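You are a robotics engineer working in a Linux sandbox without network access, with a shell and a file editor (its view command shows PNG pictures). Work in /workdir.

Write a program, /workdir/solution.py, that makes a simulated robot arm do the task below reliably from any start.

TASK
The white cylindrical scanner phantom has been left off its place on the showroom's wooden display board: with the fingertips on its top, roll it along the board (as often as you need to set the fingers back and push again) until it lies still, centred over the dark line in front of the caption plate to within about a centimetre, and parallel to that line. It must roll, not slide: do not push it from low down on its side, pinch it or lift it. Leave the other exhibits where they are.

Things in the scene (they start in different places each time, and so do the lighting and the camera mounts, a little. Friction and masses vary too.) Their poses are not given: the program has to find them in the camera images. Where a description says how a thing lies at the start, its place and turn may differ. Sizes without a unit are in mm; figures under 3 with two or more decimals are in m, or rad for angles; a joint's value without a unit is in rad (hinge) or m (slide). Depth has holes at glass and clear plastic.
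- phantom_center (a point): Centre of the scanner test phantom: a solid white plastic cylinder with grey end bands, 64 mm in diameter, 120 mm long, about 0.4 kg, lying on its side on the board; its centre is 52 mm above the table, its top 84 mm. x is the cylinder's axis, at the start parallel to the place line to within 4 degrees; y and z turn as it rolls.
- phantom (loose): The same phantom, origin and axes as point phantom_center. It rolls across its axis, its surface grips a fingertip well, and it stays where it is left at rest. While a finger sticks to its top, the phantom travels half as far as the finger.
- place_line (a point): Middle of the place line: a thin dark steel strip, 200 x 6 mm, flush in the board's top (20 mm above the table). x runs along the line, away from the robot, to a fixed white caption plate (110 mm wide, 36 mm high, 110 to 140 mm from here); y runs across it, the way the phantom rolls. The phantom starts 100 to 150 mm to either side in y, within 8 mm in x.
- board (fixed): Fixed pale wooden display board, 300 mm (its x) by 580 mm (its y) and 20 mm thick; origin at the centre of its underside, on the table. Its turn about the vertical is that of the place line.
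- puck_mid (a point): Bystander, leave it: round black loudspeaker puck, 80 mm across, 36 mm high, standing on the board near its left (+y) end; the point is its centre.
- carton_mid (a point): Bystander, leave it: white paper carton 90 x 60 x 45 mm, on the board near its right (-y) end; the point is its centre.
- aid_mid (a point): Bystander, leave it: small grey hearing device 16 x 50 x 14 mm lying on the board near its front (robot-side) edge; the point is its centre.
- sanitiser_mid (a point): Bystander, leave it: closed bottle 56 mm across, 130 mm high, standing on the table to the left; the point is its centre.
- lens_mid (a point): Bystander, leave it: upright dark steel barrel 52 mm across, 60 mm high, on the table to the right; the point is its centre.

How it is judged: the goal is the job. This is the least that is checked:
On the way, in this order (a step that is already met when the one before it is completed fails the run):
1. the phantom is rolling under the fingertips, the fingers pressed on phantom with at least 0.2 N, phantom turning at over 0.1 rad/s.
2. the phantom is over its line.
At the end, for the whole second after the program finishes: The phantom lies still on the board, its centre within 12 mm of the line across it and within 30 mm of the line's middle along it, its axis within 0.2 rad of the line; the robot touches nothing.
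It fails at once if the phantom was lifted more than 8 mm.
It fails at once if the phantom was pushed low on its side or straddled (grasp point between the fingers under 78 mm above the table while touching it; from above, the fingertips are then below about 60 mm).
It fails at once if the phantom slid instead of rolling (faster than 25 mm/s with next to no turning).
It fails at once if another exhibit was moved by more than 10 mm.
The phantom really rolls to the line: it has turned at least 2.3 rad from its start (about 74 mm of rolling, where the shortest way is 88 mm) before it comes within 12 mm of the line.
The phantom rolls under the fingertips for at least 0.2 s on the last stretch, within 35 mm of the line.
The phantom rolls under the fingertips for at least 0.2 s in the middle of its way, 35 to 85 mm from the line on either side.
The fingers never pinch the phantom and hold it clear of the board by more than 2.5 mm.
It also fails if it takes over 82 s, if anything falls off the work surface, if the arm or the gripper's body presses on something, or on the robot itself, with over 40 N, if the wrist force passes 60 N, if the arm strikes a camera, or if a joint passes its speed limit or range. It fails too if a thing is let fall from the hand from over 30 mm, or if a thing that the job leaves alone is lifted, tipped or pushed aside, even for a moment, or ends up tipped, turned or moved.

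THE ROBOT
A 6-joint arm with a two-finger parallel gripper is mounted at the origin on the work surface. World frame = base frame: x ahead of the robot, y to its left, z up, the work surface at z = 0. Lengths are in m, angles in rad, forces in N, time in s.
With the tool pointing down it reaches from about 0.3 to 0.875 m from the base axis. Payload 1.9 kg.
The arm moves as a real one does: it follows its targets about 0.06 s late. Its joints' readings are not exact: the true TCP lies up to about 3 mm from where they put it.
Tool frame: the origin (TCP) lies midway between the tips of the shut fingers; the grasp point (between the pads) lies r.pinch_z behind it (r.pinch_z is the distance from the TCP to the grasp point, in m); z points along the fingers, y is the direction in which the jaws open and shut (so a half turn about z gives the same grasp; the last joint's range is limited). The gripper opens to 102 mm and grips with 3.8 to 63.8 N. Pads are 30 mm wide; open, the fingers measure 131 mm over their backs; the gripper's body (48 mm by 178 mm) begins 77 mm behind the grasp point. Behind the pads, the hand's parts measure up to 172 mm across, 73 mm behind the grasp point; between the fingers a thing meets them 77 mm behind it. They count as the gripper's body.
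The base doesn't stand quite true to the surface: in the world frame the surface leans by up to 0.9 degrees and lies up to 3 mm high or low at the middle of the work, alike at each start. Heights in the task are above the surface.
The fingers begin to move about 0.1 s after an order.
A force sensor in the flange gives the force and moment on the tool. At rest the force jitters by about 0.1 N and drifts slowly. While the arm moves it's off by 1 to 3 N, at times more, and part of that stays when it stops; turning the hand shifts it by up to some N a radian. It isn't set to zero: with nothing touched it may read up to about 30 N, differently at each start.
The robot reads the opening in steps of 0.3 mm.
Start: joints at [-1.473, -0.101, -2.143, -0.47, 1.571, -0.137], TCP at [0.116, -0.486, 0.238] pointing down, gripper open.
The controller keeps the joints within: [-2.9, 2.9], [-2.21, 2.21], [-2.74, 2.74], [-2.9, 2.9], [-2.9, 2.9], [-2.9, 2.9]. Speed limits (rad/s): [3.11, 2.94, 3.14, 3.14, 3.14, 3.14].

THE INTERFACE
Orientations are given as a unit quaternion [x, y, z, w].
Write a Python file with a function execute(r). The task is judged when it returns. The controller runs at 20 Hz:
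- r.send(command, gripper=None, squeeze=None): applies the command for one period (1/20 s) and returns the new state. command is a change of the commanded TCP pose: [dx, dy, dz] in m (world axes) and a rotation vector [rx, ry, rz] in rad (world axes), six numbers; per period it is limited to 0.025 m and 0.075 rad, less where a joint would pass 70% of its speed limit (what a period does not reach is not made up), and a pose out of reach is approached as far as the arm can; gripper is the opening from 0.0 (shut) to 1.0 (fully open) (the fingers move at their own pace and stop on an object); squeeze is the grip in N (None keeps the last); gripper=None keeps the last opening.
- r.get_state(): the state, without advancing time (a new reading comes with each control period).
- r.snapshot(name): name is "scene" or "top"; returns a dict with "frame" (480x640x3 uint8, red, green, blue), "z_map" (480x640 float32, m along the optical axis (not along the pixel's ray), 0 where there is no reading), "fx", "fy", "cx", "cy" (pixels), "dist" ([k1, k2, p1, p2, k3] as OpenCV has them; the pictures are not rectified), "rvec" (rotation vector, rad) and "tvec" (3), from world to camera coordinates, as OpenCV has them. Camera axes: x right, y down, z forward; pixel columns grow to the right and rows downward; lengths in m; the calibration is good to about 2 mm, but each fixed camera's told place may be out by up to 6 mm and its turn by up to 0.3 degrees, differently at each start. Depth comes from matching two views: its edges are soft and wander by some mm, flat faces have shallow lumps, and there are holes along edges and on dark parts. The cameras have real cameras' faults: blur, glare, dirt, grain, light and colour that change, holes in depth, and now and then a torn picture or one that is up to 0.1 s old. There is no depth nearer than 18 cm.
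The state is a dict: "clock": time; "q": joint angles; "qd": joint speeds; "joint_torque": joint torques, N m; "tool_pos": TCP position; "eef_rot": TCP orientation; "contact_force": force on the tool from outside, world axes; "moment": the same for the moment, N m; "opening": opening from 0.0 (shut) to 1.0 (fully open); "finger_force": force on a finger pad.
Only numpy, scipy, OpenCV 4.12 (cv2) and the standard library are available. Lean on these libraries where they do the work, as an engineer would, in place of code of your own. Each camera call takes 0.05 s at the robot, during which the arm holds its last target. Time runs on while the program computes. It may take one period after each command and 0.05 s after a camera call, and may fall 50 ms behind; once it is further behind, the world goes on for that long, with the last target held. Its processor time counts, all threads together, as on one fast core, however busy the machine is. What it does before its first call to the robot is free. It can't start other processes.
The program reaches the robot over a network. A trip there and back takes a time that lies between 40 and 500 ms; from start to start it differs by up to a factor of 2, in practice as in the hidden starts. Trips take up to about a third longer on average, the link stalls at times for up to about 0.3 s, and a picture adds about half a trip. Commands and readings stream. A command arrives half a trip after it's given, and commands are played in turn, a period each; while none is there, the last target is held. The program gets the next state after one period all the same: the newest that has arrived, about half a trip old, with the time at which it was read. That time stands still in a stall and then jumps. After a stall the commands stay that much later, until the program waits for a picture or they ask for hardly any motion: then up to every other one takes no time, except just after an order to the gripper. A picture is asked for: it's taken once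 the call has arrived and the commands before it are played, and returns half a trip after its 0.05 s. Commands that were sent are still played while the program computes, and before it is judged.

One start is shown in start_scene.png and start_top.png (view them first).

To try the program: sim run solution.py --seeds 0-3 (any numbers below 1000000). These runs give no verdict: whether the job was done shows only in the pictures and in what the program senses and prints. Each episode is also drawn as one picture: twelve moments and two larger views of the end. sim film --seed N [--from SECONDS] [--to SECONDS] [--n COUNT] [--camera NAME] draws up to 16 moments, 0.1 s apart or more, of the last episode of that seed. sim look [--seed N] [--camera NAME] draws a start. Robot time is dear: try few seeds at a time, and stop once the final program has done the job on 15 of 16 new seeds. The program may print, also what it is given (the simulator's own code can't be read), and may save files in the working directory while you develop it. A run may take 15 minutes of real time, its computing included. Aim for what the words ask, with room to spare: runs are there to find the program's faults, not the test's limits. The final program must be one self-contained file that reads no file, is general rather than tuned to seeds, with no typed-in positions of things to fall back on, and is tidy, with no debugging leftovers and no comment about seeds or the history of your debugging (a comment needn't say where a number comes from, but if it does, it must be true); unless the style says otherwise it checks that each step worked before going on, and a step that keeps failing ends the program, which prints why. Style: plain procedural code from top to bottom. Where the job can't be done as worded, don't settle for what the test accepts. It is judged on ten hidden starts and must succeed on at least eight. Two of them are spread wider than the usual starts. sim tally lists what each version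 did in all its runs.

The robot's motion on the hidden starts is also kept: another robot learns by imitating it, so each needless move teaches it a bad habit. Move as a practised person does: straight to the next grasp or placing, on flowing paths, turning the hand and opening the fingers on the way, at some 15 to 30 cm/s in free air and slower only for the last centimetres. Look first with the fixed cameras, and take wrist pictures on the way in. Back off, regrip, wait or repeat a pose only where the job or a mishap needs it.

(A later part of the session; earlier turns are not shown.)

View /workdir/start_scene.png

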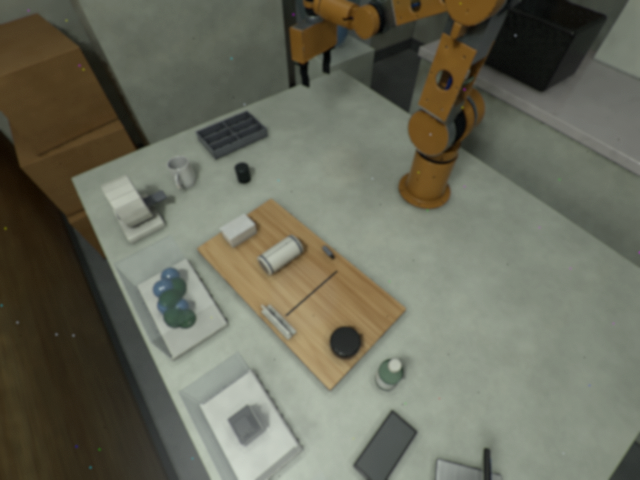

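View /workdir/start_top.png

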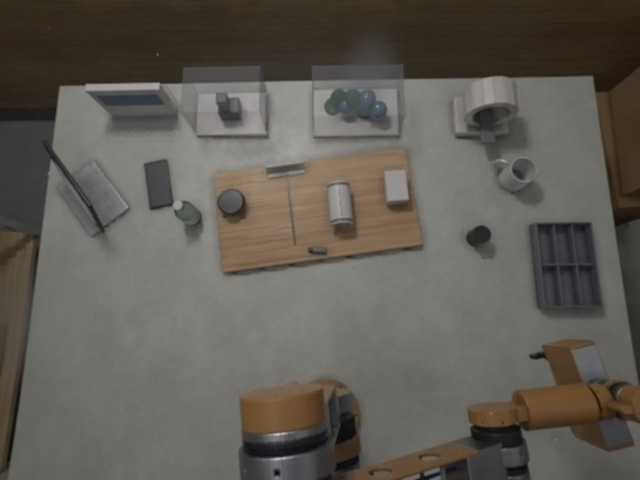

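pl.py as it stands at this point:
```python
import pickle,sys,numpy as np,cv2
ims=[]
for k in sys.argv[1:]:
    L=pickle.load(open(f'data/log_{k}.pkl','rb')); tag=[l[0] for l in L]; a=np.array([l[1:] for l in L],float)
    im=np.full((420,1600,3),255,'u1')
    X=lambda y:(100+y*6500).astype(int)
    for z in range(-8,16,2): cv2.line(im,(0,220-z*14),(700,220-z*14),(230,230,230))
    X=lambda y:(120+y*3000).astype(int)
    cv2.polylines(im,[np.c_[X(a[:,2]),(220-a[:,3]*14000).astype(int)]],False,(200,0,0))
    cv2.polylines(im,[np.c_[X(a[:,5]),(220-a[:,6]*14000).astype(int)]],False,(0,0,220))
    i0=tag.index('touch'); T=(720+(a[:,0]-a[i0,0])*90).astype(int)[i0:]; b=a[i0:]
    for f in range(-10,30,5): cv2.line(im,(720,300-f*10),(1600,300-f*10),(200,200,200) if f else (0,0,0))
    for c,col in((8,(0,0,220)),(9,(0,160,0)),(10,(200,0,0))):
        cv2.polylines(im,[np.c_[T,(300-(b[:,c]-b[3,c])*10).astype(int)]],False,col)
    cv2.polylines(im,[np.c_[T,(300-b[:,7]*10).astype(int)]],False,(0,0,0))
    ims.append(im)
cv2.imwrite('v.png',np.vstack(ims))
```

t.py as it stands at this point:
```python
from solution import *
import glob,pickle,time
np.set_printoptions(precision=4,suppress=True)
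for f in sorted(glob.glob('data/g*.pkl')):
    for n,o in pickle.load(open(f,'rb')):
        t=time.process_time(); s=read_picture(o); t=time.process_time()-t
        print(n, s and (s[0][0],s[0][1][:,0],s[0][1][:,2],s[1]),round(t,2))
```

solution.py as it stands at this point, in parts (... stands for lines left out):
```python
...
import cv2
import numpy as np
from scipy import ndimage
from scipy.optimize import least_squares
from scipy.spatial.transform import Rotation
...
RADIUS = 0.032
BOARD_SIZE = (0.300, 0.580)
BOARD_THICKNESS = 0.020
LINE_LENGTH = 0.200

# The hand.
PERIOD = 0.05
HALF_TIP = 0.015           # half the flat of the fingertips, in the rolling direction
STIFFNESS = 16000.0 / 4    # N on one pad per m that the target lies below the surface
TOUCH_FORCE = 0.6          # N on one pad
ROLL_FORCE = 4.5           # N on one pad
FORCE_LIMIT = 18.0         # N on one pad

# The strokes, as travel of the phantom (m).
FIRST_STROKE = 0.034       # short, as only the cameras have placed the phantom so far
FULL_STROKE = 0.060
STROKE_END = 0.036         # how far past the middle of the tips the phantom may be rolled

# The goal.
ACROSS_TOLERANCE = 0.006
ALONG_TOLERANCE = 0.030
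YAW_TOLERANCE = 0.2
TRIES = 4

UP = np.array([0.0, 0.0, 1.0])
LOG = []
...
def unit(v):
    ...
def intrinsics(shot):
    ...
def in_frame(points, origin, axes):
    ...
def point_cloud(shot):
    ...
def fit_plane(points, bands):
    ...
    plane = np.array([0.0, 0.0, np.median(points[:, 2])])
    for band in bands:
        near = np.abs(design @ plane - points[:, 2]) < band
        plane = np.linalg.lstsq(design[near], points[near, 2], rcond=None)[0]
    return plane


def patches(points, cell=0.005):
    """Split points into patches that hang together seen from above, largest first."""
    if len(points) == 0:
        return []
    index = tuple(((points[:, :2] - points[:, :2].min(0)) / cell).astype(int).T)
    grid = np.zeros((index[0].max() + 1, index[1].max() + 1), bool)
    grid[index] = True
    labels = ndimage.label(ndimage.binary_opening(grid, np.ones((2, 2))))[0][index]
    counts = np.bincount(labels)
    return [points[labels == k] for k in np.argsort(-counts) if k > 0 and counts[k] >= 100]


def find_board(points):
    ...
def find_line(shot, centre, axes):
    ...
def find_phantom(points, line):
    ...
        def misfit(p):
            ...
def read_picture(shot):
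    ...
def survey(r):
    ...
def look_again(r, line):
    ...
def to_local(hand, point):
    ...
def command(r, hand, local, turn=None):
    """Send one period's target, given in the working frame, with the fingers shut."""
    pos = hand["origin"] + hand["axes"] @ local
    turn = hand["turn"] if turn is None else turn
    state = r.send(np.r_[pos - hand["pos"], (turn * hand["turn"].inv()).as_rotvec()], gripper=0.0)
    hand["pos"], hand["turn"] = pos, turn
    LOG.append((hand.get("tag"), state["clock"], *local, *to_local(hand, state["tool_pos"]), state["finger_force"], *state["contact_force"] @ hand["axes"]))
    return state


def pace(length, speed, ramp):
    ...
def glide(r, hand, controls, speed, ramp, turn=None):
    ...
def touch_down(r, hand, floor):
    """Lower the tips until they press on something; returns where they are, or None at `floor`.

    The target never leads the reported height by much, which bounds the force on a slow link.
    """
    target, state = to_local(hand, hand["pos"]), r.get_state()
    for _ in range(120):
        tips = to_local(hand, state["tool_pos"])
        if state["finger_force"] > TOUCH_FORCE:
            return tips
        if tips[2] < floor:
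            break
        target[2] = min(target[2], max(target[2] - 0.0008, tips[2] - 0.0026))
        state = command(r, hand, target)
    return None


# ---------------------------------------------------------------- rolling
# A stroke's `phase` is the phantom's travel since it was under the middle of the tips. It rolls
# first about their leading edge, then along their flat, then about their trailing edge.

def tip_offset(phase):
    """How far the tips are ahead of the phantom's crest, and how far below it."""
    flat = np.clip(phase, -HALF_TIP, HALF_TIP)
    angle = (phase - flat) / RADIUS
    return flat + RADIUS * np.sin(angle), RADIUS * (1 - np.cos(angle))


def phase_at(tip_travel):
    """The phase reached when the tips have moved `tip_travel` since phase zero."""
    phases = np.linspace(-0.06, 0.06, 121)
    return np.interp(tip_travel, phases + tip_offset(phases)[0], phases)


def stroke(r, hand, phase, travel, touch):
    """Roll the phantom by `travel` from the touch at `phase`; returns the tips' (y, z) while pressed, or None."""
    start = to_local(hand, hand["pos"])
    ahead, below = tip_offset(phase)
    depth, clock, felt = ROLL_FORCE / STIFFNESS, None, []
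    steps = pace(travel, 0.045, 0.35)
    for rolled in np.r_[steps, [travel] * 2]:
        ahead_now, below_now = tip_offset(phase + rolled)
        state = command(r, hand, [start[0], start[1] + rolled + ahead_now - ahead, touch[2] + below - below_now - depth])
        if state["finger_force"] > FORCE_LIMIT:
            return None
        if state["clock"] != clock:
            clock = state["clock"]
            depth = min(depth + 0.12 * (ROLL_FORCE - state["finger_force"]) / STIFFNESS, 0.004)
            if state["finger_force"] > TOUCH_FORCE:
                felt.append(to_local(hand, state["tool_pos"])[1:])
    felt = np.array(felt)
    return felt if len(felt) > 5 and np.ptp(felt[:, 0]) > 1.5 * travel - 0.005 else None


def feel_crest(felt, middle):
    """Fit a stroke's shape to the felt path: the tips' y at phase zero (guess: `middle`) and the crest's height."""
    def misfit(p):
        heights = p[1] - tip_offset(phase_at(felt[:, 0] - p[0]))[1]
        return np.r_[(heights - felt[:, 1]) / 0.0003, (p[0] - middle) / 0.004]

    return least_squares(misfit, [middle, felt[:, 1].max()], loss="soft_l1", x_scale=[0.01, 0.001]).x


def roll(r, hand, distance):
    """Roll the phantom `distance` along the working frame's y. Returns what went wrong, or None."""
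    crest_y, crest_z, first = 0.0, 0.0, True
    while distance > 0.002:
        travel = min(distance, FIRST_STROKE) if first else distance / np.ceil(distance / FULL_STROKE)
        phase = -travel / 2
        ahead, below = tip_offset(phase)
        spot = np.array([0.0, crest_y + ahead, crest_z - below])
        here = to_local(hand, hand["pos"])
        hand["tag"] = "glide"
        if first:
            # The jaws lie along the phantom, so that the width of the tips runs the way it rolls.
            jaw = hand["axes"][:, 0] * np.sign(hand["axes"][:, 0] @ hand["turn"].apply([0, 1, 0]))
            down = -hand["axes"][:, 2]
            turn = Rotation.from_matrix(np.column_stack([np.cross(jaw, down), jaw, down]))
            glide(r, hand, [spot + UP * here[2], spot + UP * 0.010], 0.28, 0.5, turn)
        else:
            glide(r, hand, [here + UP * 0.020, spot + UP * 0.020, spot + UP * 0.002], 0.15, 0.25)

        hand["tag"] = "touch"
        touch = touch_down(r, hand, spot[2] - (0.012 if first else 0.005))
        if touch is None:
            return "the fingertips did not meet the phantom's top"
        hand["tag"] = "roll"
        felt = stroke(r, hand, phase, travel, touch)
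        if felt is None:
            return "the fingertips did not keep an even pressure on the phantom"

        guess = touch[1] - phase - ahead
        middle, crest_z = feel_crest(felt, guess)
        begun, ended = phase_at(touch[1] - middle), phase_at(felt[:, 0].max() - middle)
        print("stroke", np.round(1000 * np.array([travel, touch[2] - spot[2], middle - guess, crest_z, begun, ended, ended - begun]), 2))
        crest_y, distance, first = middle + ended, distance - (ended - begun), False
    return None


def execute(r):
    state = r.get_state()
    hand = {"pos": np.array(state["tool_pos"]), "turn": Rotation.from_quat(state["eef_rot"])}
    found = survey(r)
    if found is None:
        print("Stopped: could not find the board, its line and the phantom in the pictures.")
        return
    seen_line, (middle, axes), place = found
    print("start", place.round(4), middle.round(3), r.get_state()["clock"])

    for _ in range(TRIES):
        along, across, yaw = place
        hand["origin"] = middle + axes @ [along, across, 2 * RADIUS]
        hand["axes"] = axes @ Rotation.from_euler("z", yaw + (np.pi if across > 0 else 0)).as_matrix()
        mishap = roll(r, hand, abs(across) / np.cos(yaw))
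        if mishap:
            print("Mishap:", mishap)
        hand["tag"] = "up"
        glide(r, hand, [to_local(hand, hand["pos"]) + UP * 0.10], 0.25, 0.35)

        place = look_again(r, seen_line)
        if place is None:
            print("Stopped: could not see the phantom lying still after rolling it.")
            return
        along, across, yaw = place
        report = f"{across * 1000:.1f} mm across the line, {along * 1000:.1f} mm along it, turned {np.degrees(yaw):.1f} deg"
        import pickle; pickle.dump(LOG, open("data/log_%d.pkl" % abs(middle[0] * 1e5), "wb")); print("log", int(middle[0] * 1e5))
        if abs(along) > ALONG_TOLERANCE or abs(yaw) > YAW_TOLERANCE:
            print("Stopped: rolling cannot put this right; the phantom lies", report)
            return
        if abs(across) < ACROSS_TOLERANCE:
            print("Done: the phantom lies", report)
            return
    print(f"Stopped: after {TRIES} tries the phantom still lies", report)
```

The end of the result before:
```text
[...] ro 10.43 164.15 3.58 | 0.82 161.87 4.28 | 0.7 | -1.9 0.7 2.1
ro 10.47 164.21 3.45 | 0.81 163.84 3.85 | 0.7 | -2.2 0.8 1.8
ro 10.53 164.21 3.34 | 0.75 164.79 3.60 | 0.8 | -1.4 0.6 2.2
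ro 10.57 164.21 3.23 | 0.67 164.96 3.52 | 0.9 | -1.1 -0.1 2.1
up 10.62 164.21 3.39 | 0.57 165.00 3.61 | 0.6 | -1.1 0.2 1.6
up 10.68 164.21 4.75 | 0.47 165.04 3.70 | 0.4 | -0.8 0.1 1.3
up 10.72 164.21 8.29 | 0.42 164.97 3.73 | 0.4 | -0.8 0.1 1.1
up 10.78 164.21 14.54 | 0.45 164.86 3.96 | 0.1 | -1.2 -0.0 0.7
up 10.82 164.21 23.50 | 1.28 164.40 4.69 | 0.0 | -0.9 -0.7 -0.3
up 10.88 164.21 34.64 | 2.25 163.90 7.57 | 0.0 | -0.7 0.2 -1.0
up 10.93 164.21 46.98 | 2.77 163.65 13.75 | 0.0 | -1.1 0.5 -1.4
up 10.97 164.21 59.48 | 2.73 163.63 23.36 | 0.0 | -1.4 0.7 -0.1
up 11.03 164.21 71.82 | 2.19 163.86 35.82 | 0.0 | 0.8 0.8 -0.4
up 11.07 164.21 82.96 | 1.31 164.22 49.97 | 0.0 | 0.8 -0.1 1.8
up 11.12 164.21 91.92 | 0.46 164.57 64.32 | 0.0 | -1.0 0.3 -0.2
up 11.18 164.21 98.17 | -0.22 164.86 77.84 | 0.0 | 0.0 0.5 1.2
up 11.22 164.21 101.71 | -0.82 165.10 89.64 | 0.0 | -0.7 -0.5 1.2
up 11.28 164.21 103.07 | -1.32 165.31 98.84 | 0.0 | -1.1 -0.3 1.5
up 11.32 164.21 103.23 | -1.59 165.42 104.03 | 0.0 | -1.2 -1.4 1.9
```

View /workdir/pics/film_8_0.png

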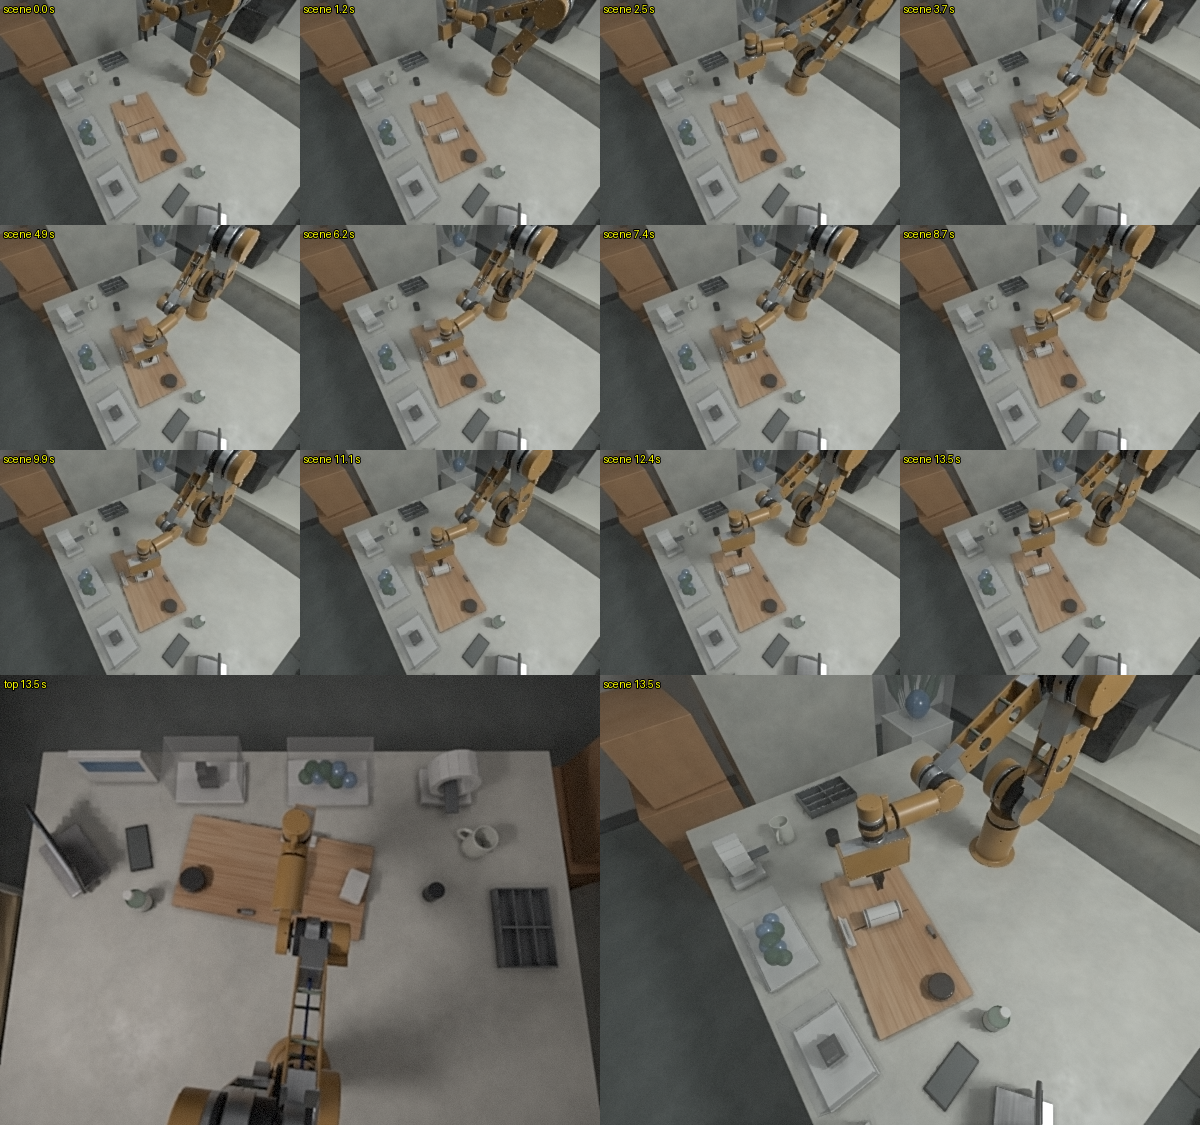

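```bash
cd /workdir; python3 - <<'E'
s=open('solution.py').read()
def rep(a,b):
    global s
    assert a in s,a
    s=s.replace(a,b)
rep('''STIFFNESS = 16000.0 / 4    # N''','''EDGE_SINK = 0.0009         # how much further the tips give on an edge than on their flat
STIFFNESS = 3500.0         # N''')
rep("ROLL_FORCE = 4.5 ","ROLL_FORCE = 5.0 ")
rep("STROKE_END = 0.036         # how far past the middle of the tips the phantom may be rolled\n","")
rep("    return flat + RADIUS * np.sin(angle), RADIUS * (1 - np.cos(angle))","    sink = np.interp(np.abs(angle), [0.08, 0.2], [0, EDGE_SINK])\n    return flat + RADIUS * np.sin(angle), RADIUS * (1 - np.cos(angle)) + sink")
rep("tips[2] - 0.0026","tips[2] - 0.0032")
rep("0.28, 0.5, turn","0.28, 0.75, turn")
rep("[here + UP * 0.020, spot + UP * 0.020, spot + UP * 0.002], 0.15, 0.25","[here + UP * 0.020, spot + UP * 0.020, spot + UP * 0.003], 0.15, 0.45")
rep("steps = pace(travel, 0.045, 0.35)","steps = pace(travel, 0.045, 0.45)")
rep("0.12 * (ROLL","0.08 * (ROLL")
rep("""    crest_y, crest_z, first = 0.0, 0.0, True
    while distance > 0.002:
        travel = min(distance, FIRST_STROKE) if first else distance / np.ceil(distance / FULL_STROKE)
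        phase = -travel / 2
""","""    rest = distance - FIRST_STROKE
    count = int(np.ceil(rest / FULL_STROKE))
    travels = [FIRST_STROKE] + [rest / count] * count if rest > 0.005 else [distance]
    crest_y, crest_z = 0.0, 0.0
    for number, travel in enumerate(travels):
        first, phase = number == 0, -travel / 2
""")
rep("crest_y, distance, first = middle + ended, distance - (ended - begun), False","crest_y = middle + begun + travel")
rep('print("stroke", np.round(1000 * np.array([travel, touch[2] - spot[2], middle - guess, crest_z, begun, ended, ended - begun]), 2))','print("stroke", np.round(1000 * np.array([travel, touch[2] - spot[2], middle - guess, crest_z, begun, ended, ended - begun]), 1).tolist())')
open('solution.py','w').write(s)
E
cat > wrap.txt <<'E'

_execute = execute
def execute(r):
    import pickle
    shots = []
    class Proxy:
        send, get_state = staticmethod(r.send), staticmethod(r.get_state)
        def snapshot(self, n):
            shots.append((n, r.snapshot(n))); return shots[-1][1]
    _execute(Proxy())
    pickle.dump(shots, open("data/s_%d.pkl" % abs(shots[0][1]["tvec"][0] * 1e6), "wb"))
E
cat > chk.py <<'E'
from solution import *
import pickle,glob,sys,os
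ims=[]
for f in sorted(glob.glob('data/s_*.pkl'),key=os.path.getmtime):
    S=[o for n,o in pickle.load(open(f,'rb')) if n=='scene']
    line,_=next(v for v in map(read_picture,S) if v); out=[];col=[]
    for o in (S[0],S[-1]):
        p=find_phantom(point_cloud(o),line)
        def rect(z,yc):
            xs,ys=np.arange(-.12,.12,.001),np.arange(-.06,.06,.001)+yc
            g=line[0]+np.stack(np.broadcast_arrays(xs[:,None],ys[None],z),-1)@line[1].T
            px=cv2.projectPoints(g.reshape(-1,3),o['rvec'],o['tvec'],intrinsics(o),o['dist'])[0].reshape(len(xs),len(ys),2).astype('f4')
            return cv2.remap(o['frame'],px,None,cv2.INTER_CUBIC)
        im=rect(.032,p[1]); b=np.log(im[...,2].astype('f4')+5)-np.log(im[...,0].astype('f4')+5)
        c=int(120+p[0]*1000); best=[]
        for a in np.arange(-8,8,.1):
            w=cv2.warpAffine(b,cv2.getRotationMatrix2D((60,c),-a,1),(120,240))[c-40:c+40].mean(0)
            best.append((np.sum(np.diff(w[12:-12])**2),a))
        out.append('across %.1f yaw depth %.1f colour %.1f'%(p[1]*1000,np.degrees(p[2]),max(best)[1]))
    im=rect(.032,0)[...,::-1].copy(); cv2.line(im,(60,0),(60,240),(0,0,255)); ims.append(im)
    print(f,out)
while len(ims)%8: ims.append(ims[0]*0)
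cv2.imwrite('c.png',cv2.resize(np.vstack([np.hstack(ims[i:i+8]) for i in range(0,len(ims),8)]),None,fx=1.6,fy=1.6))
E
rm data/log_*; cat solution.py wrap.txt > dev.py; sim run dev.py --seeds 0-3; python3 pl.py $(ls data | grep log_ | tr -dc '0-9\n'); python3 chk.py
```

View /workdir/v.png

View /workdir/c.png

```text
seed 0: ran (15.01 s, 0.23 s of it while the program computed)
  peaks (forces smoothed over 0.04 s; joint_speed as a share of its limit): {'wrist_N': 14.44, 'joint_speed': 0.28}
  printed:
    start [-0.0023  0.1248 -0.0323] [0.558 0.019 0.023] 0.4833
    stroke [34.0, -1.5, 1.3, -1.3, -17.7, 16.4, 34.1]
    stroke [45.4, 0.8, -1.7, -1.2, -21.9, 23.6, 45.4]
    stroke [45.4, 0.7, -0.7, -1.1, -22.4, 23.3, 45.7]
    log 55776
    Done: the phantom lies 0.1 mm across the line, -2.8 mm along it, turned -4.7 deg
seed 1: ran (14.2 s, 0.18 s of it while the program computed)
  peaks (forces smoothed over 0.04 s; joint_speed as a share of its limit): {'wrist_N': 19.85, 'joint_speed': 0.31}
  printed:
    start [-0.001   0.1351  0.0134] [ 0.465 -0.016  0.016] 0.4333
    stroke [34.0, 5.4, 12.1, 6.3, -23.1, 11.3, 34.4]
    stroke [50.5, 0.9, -2.8, 6.4, -23.8, 27.1, 51.0]
    stroke [50.5, 1.0, -3.1, 6.5, -23.7, 27.2, 50.9]
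    log 46454
    Done: the phantom lies 3.1 mm across the line, 2.8 mm along it, turned 0.2 deg
seed 2: ran (14.41 s, 0.23 s of it while the program computed)
  peaks (forces smoothed over 0.04 s; joint_speed as a share of its limit): {'wrist_N': 17.56, 'joint_speed': 0.28}
  printed:
    start [ 0.0018  0.1281 -0.0434] [ 0.541 -0.052  0.021] 0.4333
    stroke [34.0, -0.3, 11.8, 0.8, -22.9, 11.0, 33.9]
    stroke [47.1, 0.9, -2.0, 0.9, -22.6, 24.8, 47.4]
    stroke [47.1, 1.0, -3.0, 1.1, -22.0, 25.3, 47.3]
    log 54103
    Done: the phantom lies 2.0 mm across the line, -2.4 mm along it, turned -2.1 deg
seed 3: ran (14.68 s, 0.38 s of it while the program computed)
  peaks (forces smoothed over 0.04 s; joint_speed as a share of its limit): {'wrist_N': 17.39, 'joint_speed': 0.29}
  printed:
    start [-0.0038  0.1339 -0.0023] [ 0.495 -0.042  0.022] 0.6
    stroke [34.0, 0.6, -2.8, 0.7, -15.6, 18.8, 34.4]
    stroke [49.9, 0.9, -3.6, 0.6, -23.1, 27.2, 50.3]
    stroke [49.9, 1.1, -4.9, 0.5, -22.5, 27.8, 50.2]
    log 49507
    Done: the phantom lies 3.2 mm across the line, -3.1 mm along it, turned -0.4 deg
seed 0 drawn, picture: /workdir/pics/film_12_0.png
seed 1 drawn, picture: /workdir/pics/film_12_1.png
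seed 2 drawn, picture: /workdir/pics/film_12_2.png
seed 3 drawn, picture: /workdir/pics/film_12_3.png
4 run
data/s_391039.pkl ['across 128.5 yaw depth -2.0 colour -2.2', 'across 1.9 yaw depth -1.6 colour -2.2']
data/s_357935.pkl ['across 135.2 yaw depth 0.3 colour -0.0', 'across 3.3 yaw depth -0.1 colour -0.0']
data/s_388580.pkl ['across 134.0 yaw depth 0.4 colour -0.0', 'across 2.9 yaw depth -0.1 colour -0.0']
data/s_372955.pkl ['across 124.8 yaw depth -2.1 colour -3.3', 'across -0.0 yaw depth -5.1 colour -4.3']
```

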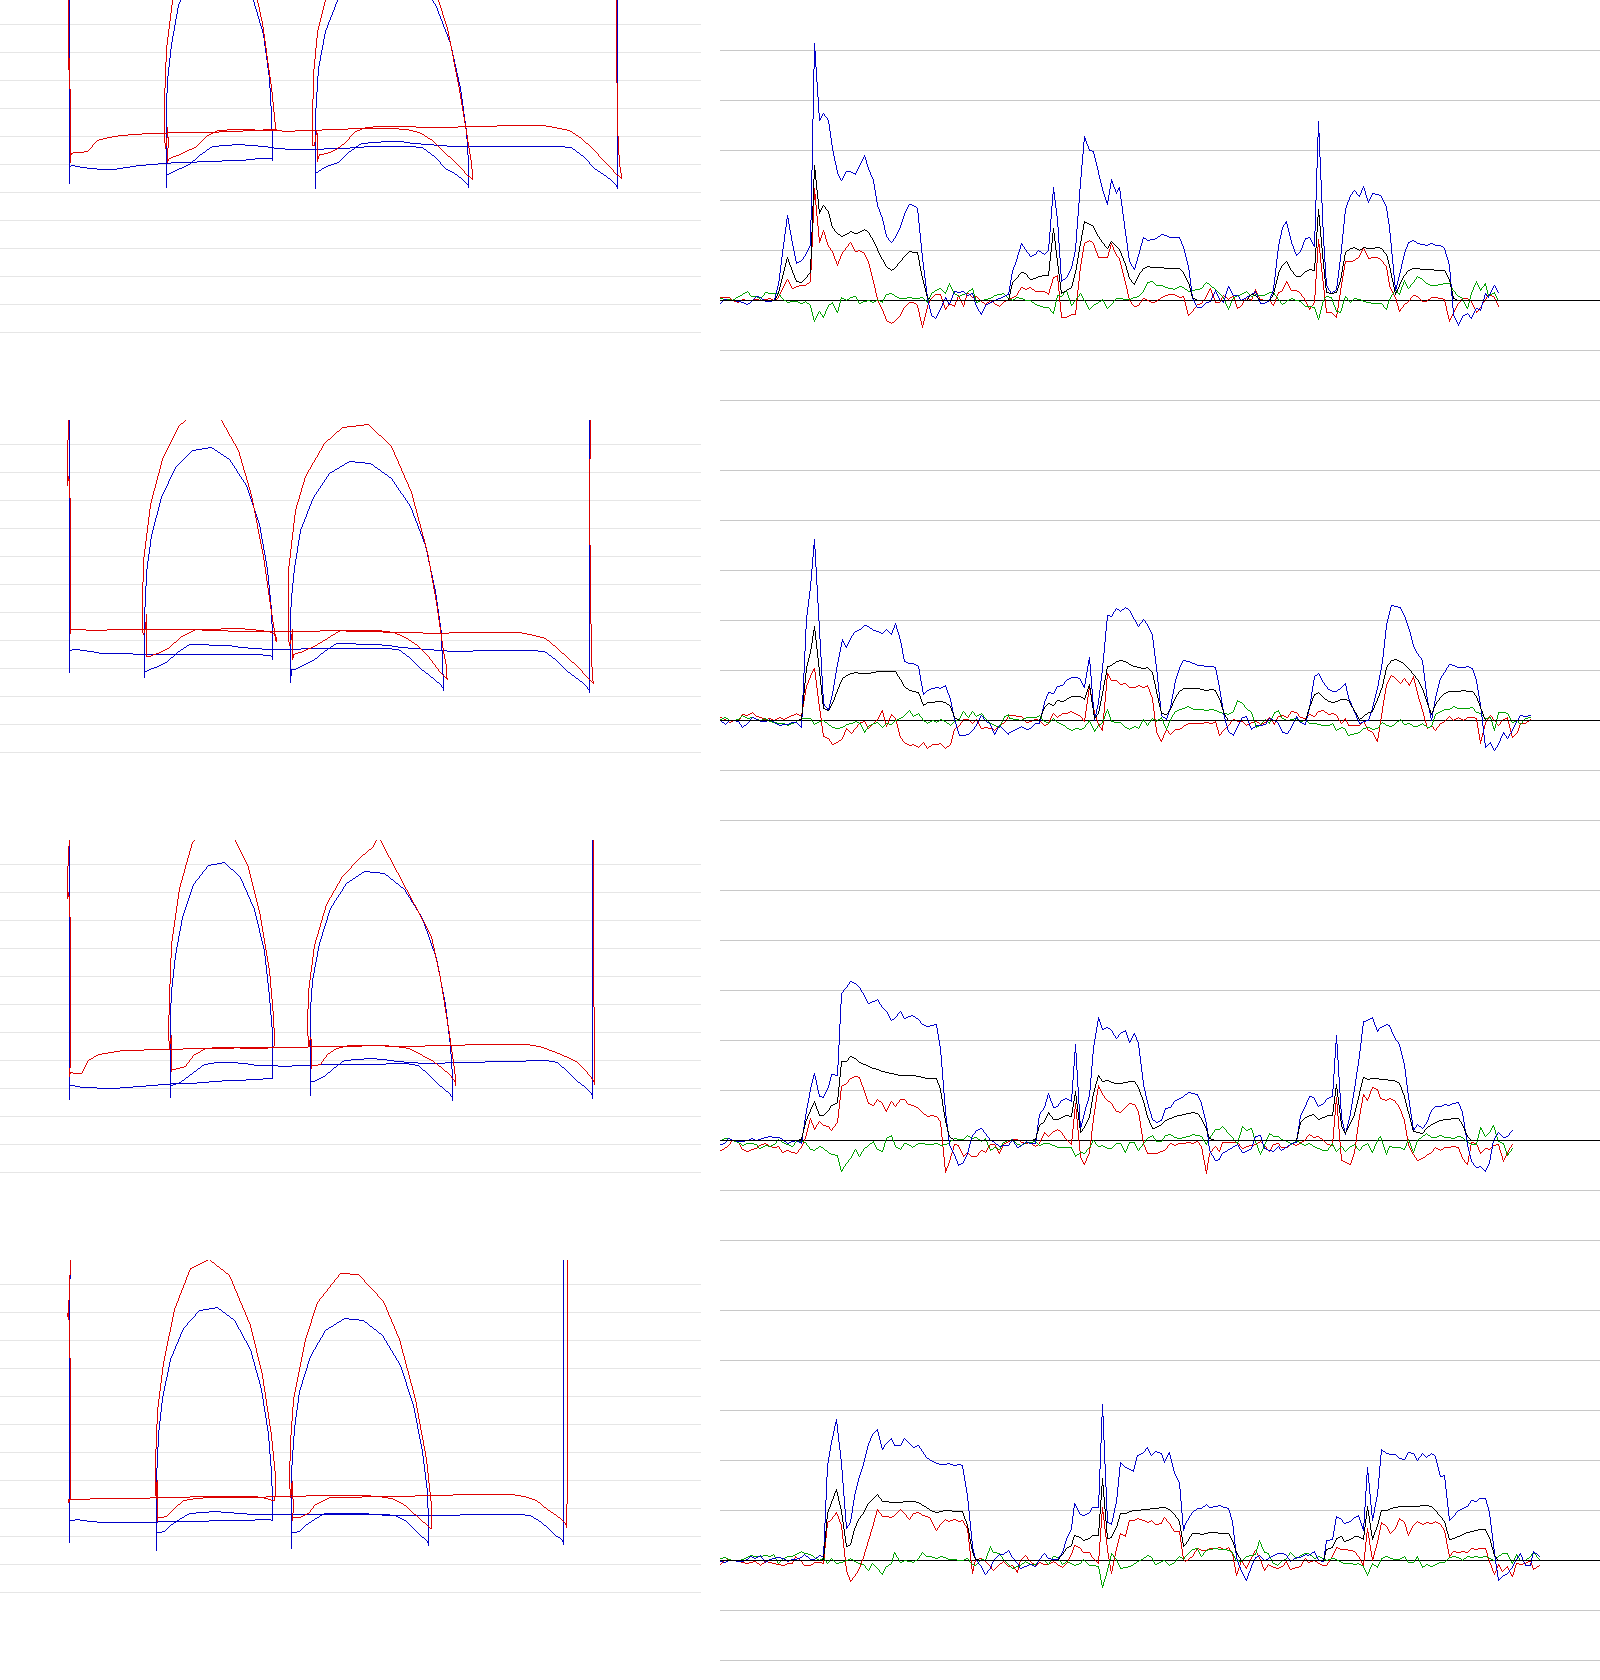

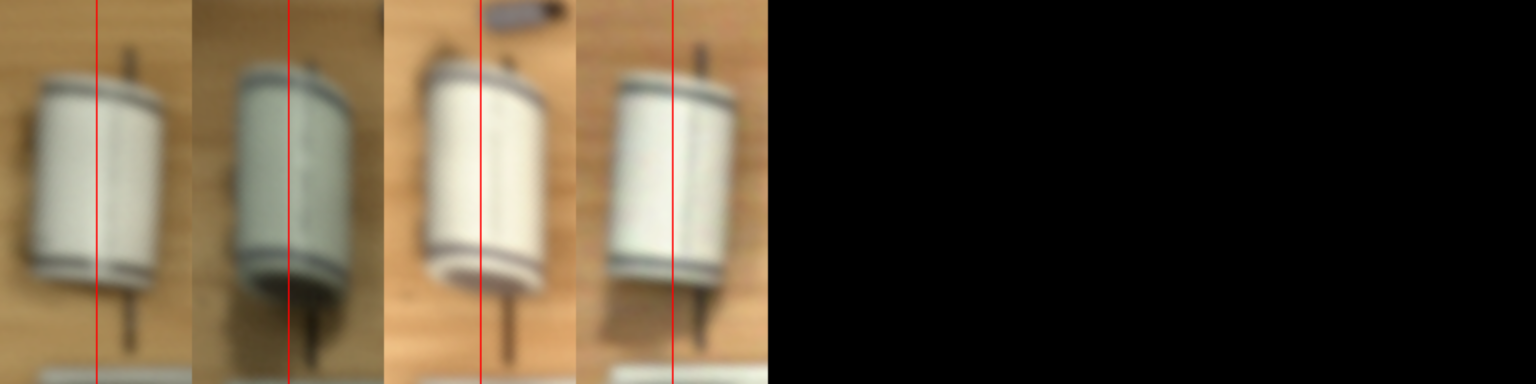

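```bash
cd /workdir; python3 - <<'E'
s=open('solution.py').read()
def rep(a,b):
    global s
    assert a in s,a
    s=s.replace(a,b)
rep('''def tip_offset(phase):
    """How far the tips are ahead of the phantom's crest, and how far below it."""''','''def tip_offset(phase, edge_sink=EDGE_SINK):
    """How far the pressed tips are ahead of the phantom's crest, and how far below it."""''')
rep("[0, EDGE_SINK])","[0, edge_sink])")
rep("ahead, below = tip_offset(phase)\n","ahead, below = tip_offset(phase, edge_sink=0)\n")
rep("FORCE_LIMIT = 18.0","FORCE_LIMIT = 22.0")
rep("> 1.5 * travel - 0.005","> travel")
rep("(0.012 if first else 0.005)","(0.012 if first else 0.003)")
open('solution.py','w').write(s)
E
rm data/log_* data/s_*; for e in 0.008 -0.008; do (sed "s|    seen_line, (middle, axes), place = found|&; middle = middle + axes[:, 1] * $e|" solution.py; cat wrap.txt) > dev.py; sim run dev.py --seeds $([ $e = 0.008 ] && echo 4-5 || echo 6-7); done; python3 pl.py $(ls -tr data | grep log_ | tr -dc '0-9\n'); python3 chk.py
```

View /workdir/v.png

```text
seed 4: ran (14.98 s, 0.11 s of it while the program computed)
  peaks (forces smoothed over 0.04 s; joint_speed as a share of its limit): {'wrist_N': 20.81, 'joint_speed': 0.27}
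  printed:
    start [-0.0072  0.1214 -0.0069] [ 0.581 -0.011  0.019] 0.375
    stroke [34.0, 1.4, 17.6, 3.3, -25.9, 8.2, 34.1]
    stroke [43.7, -0.3, 0.9, 3.2, -22.3, 21.6, 43.9]
    stroke [43.7, 0.4, -2.9, 3.4, -20.4, 23.5, 43.9]
    log 58086
    Done: the phantom lies 0.0 mm across the line, -9.1 mm along it, turned -1.6 deg
seed 5: ran (13.27 s)
  peaks (forces smoothed over 0.04 s; joint_speed as a share of its limit): {'wrist_N': 15.55, 'joint_speed': 0.27}
  printed:
    start [-0.0076 -0.1089 -0.0206] [0.523 0.053 0.019] 0.2167
    stroke [34.0, 4.0, -13.1, 3.9, -10.5, 23.7, 34.2]
    stroke [37.5, 0.1, -1.9, 3.9, -17.8, 19.9, 37.7]
    stroke [37.5, -0.2, 1.9, 3.8, -19.7, 18.0, 37.7]
    log 52268
    Done: the phantom lies -1.3 mm across the line, -5.9 mm along it, turned -1.5 deg
seed 4 drawn, picture: /workdir/pics/film_14_4.png
seed 5 drawn, picture: /workdir/pics/film_14_5.png
2 run
seed 6: ran (14.12 s, 0.06 s of it while the program computed)
  peaks (forces smoothed over 0.04 s; joint_speed as a share of its limit): {'wrist_N': 21.71, 'joint_speed': 0.26}
  printed:
    start [ 0.0018 -0.1368  0.0556] [ 0.536 -0.004  0.021] 0.2667
    stroke [34.0, -0.4, 18.2, 1.6, -26.2, 7.9, 34.1]
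    stroke [51.5, -0.4, 1.8, 1.5, -26.7, 25.1, 51.8]
    stroke [51.5, 0.5, -2.9, 1.6, -24.3, 27.6, 51.9]
    log 53555
    Done: the phantom lies -1.0 mm across the line, -7.3 mm along it, turned 4.0 deg
seed 7: ran (14.68 s)
  peaks (forces smoothed over 0.04 s; joint_speed as a share of its limit): {'wrist_N': 16.82, 'joint_speed': 0.35}
  printed:
    start [-0.005   0.1351 -0.0166] [0.443 0.048 0.021] 0.2333
    stroke [34.0, 2.1, -0.8, 2.0, -16.6, 11.4, 28.0]
    stroke [50.5, 1.3, -13.0, 2.1, -18.7, 14.9, 33.6]
    stroke [50.5, -0.6, 3.5, 1.9, -27.1, 21.7, 48.8]
    log 44347
    Done: the phantom lies -3.5 mm across the line, -4.0 mm along it, turned -2.4 deg
seed 6 drawn, picture: /workdir/pics/film_16_6.png
seed 7 drawn, picture: /workdir/pics/film_16_7.png
2 run
data/s_406699.pkl ['across -108.9 yaw depth -1.2 colour -1.6', 'across -1.2 yaw depth -0.9 colour -0.0']
data/s_342333.pkl ['across 122.1 yaw depth -1.0 colour -0.0', 'across 0.0 yaw depth -1.8 colour -0.0']
data/s_388851.pkl ['across 135.7 yaw depth -2.2 colour -1.6', 'across -4.0 yaw depth -2.0 colour -2.5']
data/s_367880.pkl ['across -136.8 yaw depth 2.7 colour 2.4', 'across -1.0 yaw depth 3.5 colour 3.7']
```

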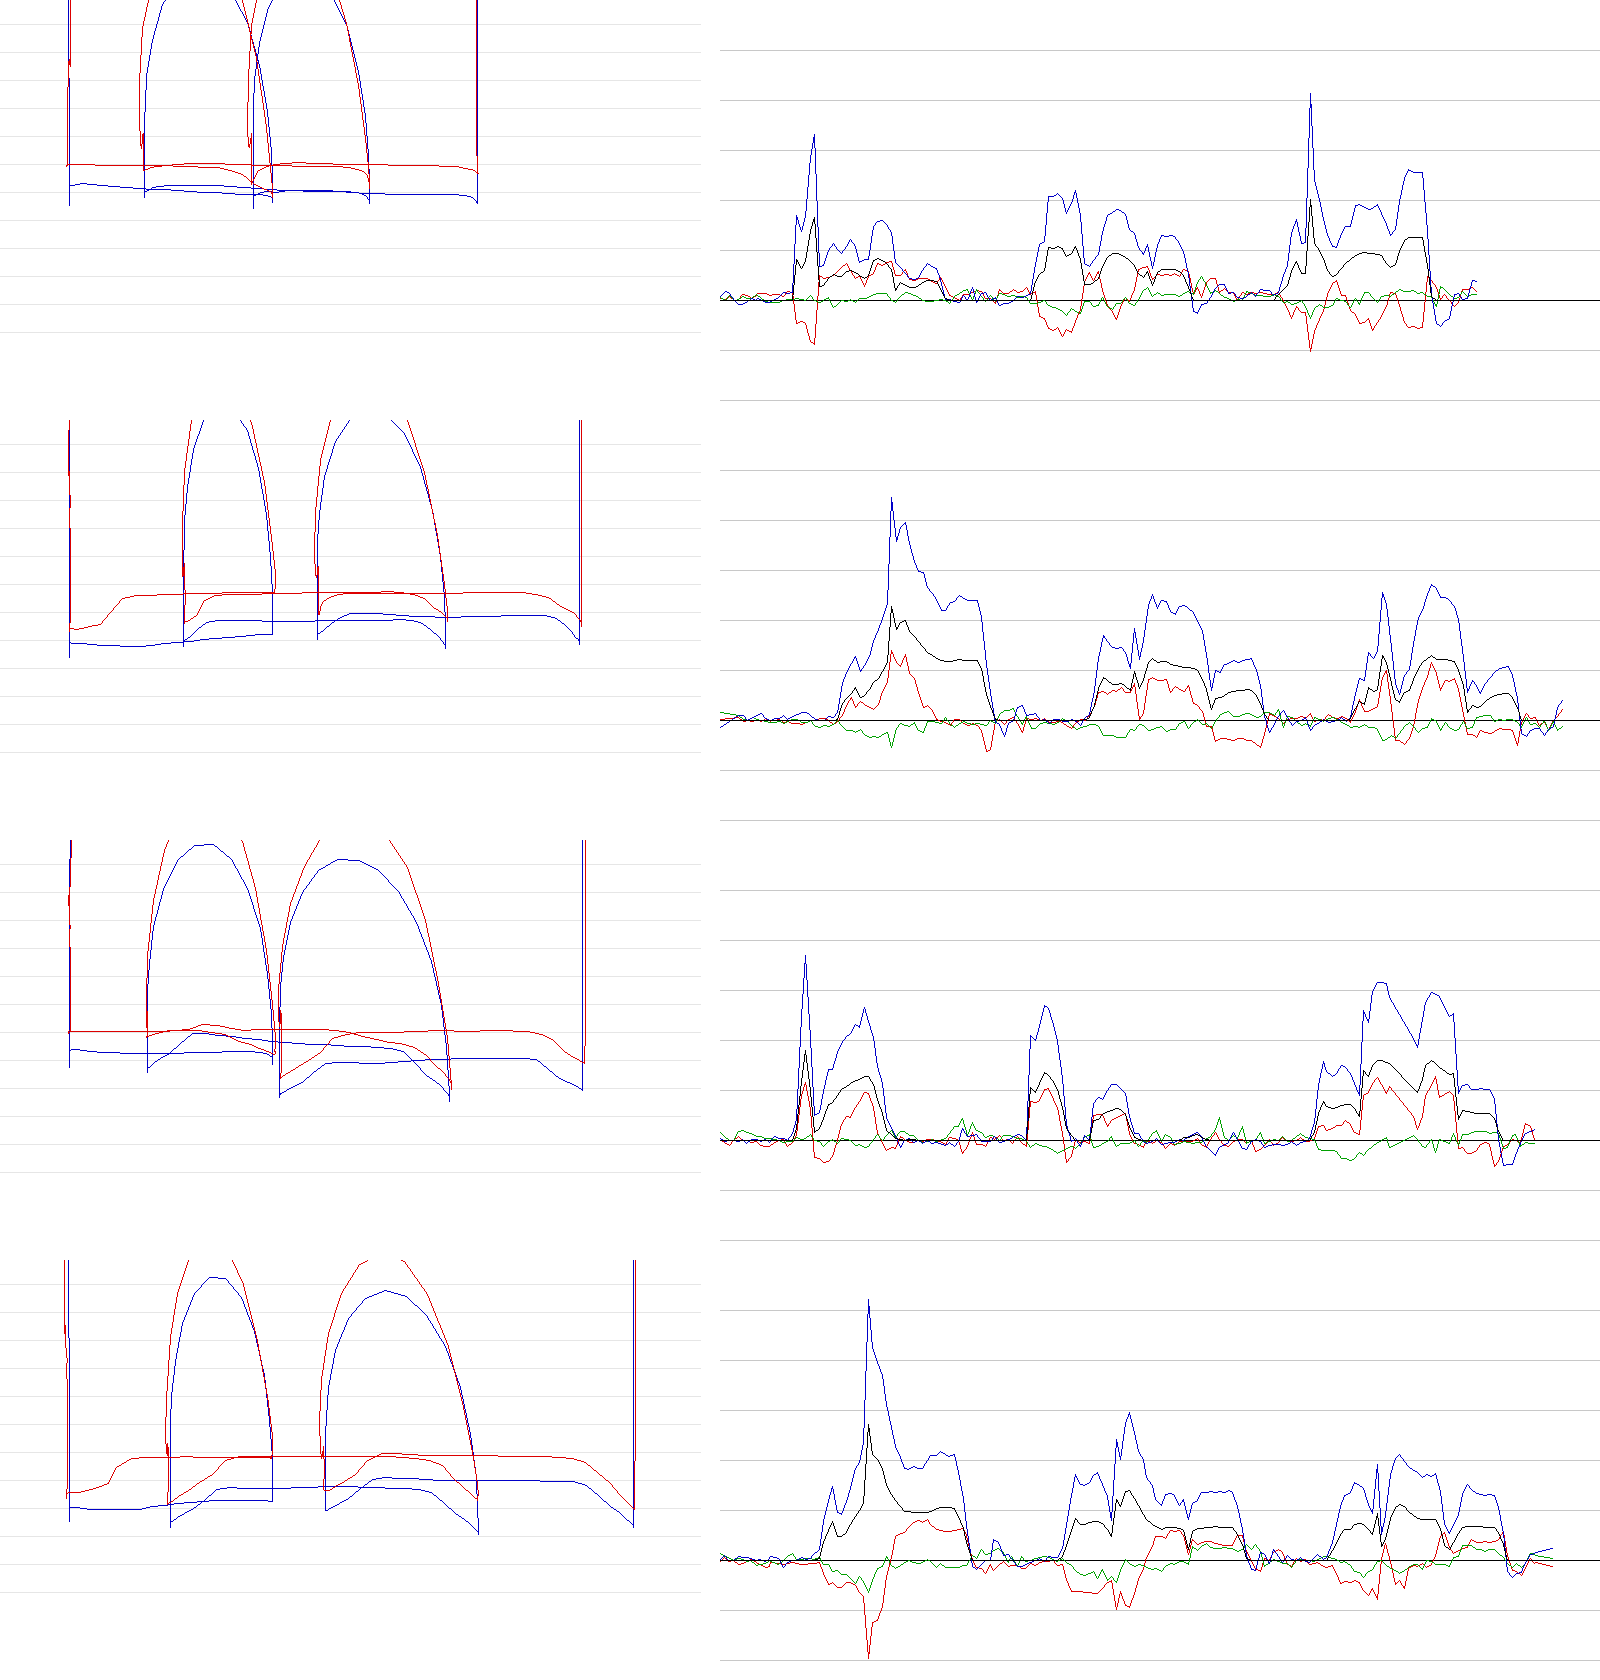

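```bash
cd /workdir; python3 - <<'E'
s=open('solution.py').read()
def rep(a,b):
    global s
    assert a in s,a
    s=s.replace(a,b)
rep("def patches(points, cell=0.005)","def patches(points, cell=0.008)")
rep("np.ones((2, 2))","np.ones((3, 3))")
rep("LOG = []\n","")
rep("FULL_STROKE = 0.060\n","FULL_STROKE = 0.060\nAIM_BEHIND = 0.002         # a first touch too far back keeps its grip, one too far ahead loses it\n")
s='\n'.join(l for l in s.split('\n') if not any(k in l for k in ('LOG.append','import pickle','print("start"')))
s=s.replace('        hand["tag"] = "up"\n','')
i,j=s.index("def stroke("),s.index("def execute(")
s=s[:i]+'''def stroke(r, hand, phase, travel, touch):
    """Roll the phantom by `travel` from the touch at `phase`, keeping the pressure even.

    Returns the tips' path as rows of (y, z, pressed), or None if they pressed too hard or lost the phantom.
    """
    x, y, _ = to_local(hand, hand["pos"])
    ahead, below = tip_offset(phase, edge_sink=0)
    base_y, crest_z = y - ahead, touch[2] + below
    depth, clock, felt = ROLL_FORCE / STIFFNESS, None, []
    for rolled in np.r_[pace(travel, 0.045, 0.45), travel, travel]:
        ahead, below = tip_offset(phase + rolled)
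        state = command(r, hand, [x, base_y + rolled + ahead, crest_z - below - depth])
        force = state["finger_force"]
        if force > FORCE_LIMIT:
            return None
        if state["clock"] != clock:
            clock = state["clock"]
            depth = min(depth + 0.08 * (ROLL_FORCE - force) / STIFFNESS, 0.004)
            felt.append([*to_local(hand, state["tool_pos"])[1:], force > TOUCH_FORCE])
    felt = np.array(felt)
    return felt if felt[:, 2].mean() > 0.5 else None


def feel_crest(felt, middle):
    """Fit a stroke's shape to the felt path: the tips' y at phase zero (guess: `middle`) and the crest's height."""
    y, z, pressed = felt.T

    def misfit(p):
        sunk = p[1] - tip_offset(phase_at(y - p[0]))[1] - z
        # Where the tips felt nothing, the surface may lie any way below them, but not above.
        sunk = np.where(pressed, sunk, np.maximum(sunk, 0))
        return np.r_[sunk / 0.0003, (p[0] - middle) / 0.004]

    return least_squares(misfit, [middle, z.max()], loss="soft_l1", x_scale=[0.01, 0.001]).x


def rolling_turn(hand):
    """Fingers down and jaws along the phantom, so that the tips' width runs the way it rolls."""
    axis, down = hand["axes"][:, 0], -hand["axes"][:, 2]
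    jaw = axis if axis @ hand["turn"].apply([0, 1, 0]) > 0 else -axis
    return Rotation.from_matrix(np.column_stack([np.cross(jaw, down), jaw, down]))


def roll(r, hand, distance):
    """Roll the phantom `distance` along the working frame's y. Returns what went wrong, or None."""
    rest = distance - FIRST_STROKE
    count = int(np.ceil(rest / FULL_STROKE))
    travels = [FIRST_STROKE] + [rest / count] * count if rest > 0.005 else [distance]
    crest_y, crest_z = -AIM_BEHIND, 0.0
    for number, travel in enumerate(travels):
        phase = -travel / 2
        ahead, below = tip_offset(phase, edge_sink=0)
        spot = np.array([0.0, crest_y + ahead, crest_z - below])
        here = to_local(hand, hand["pos"])
        if number == 0:
            glide(r, hand, [spot + UP * here[2], spot + UP * 0.010], 0.28, 0.75, rolling_turn(hand))
            touch = touch_down(r, hand, spot[2] - 0.012)
        else:
            glide(r, hand, [here + UP * 0.020, spot + UP * 0.020, spot + UP * 0.003], 0.15, 0.45)
            touch = touch_down(r, hand, spot[2] - 0.003)
        if touch is None:
            return "the fingertips did not meet the phantom's top"

        felt = stroke(r, hand, phase, travel, touch)
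        if felt is None:
            return "the fingertips did not keep an even pressure on the phantom"
        middle, crest_z = feel_crest(felt, touch[1] - phase - ahead)
        crest_y = middle + phase_at(touch[1] - middle) + travel
    return None


'''+s[j:]
open('solution.py','w').write(s)
E
python3 t.py | cut -c1-200 | awk '{print $1,$(NF-3),$(NF-2),$(NF-1),$NF}'
cat > mk.py <<'E'
import sys
s=open('solution.py').read()
s=s.replace('        crest_y = middle + phase_at','        print("stroke",np.round(1000*np.array([travel,touch[2]-spot[2],phase_at(touch[1]-middle),crest_z]),1).tolist(),"pressed",felt[:,2].mean().round(2))\n        crest_y = middle + phase_at')
s=s.replace('    seen_line, (middle, axes), place = found','    seen_line, (middle, axes), place = found; print(place.round(4)); '+sys.argv[1])
open('dev.py','w').write(s+open('wrap.txt').read())
E
python3 mk.py "middle = middle - axes[:,1]*.008"; sim run dev.py --seeds 7
python3 mk.py "middle = middle - axes[:,1]*.014*np.sign(place[1]); place[1]+=.014*np.sign(place[1])"; sim run dev.py --seeds 8
```

```text
top array([-0.0039, 0.1342, -0.0034])) 0.17
scene array([0.0003, 0.1352, 0.0053])) 0.13
top array([-0.0036, 0.1353, 0.0471])) 0.14
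scene array([-0.0003, 0.1352, 0.0159])) 0.14
top array([-0.0039, 0.1246, -0.0342])) 0.22
scene 0.1249, -0.04 ])) 0.12
top array([-0.0061, 0.1252, -0.0576])) 0.12
scene , -0.05 ])) 0.12
top array([-0.0069, 0.1328, -0.0022])) 0.22
scene , 0.1339, -0.0125])) 0.11
top array([-0.0068, 0.1335, -0.0173])) 0.12
scene 0.1341, -0.013 ])) 0.12
top array([-0.0001, 0.1266, -0.0863])) 0.14
scene 0.1279, -0.035 ])) 0.13
top 0.1277, -0.075 ])) 0.13
scene 0.0043, 0.1281, -0.0506])) 0.13
seed 7: ran (14.63 s)
  peaks (forces smoothed over 0.04 s; joint_speed as a share of its limit): {'wrist_N': 16.76, 'joint_speed': 0.35}
  printed:
    [-0.0054  0.1352 -0.0167]
    stroke [34.0, 2.1, -11.6, 2.0] pressed 0.81
    stroke [50.6, 0.5, -24.0, 2.0] pressed 1.0
    stroke [50.6, 0.5, -24.1, 2.1] pressed 0.97
    Done: the phantom lies 2.9 mm across the line, -4.6 mm along it, turned -2.5 deg
seed 7 drawn, picture: /workdir/pics/film_17_7.png
1 run
seed 8: ran (19.17 s)
  peaks (forces smoothed over 0.04 s; joint_speed as a share of its limit): {'wrist_N': 18.16, 'joint_speed': 0.24}
  printed:
    [-0.0057 -0.1226 -0.0265]
    stroke [34.0, 2.0, -22.6, 2.9] pressed 1.0
    stroke [51.3, -0.4, -26.4, 2.7] pressed 1.0
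    stroke [51.3, 0.3, -24.7, 2.9] pressed 1.0
    stroke [10.6, 2.8, -5.3, 2.9] pressed 1.0
    Done: the phantom lies 0.4 mm across the line, -0.8 mm along it, turned -1.1 deg
seed 8 drawn, picture: /workdir/pics/film_18_8.png
1 run
```

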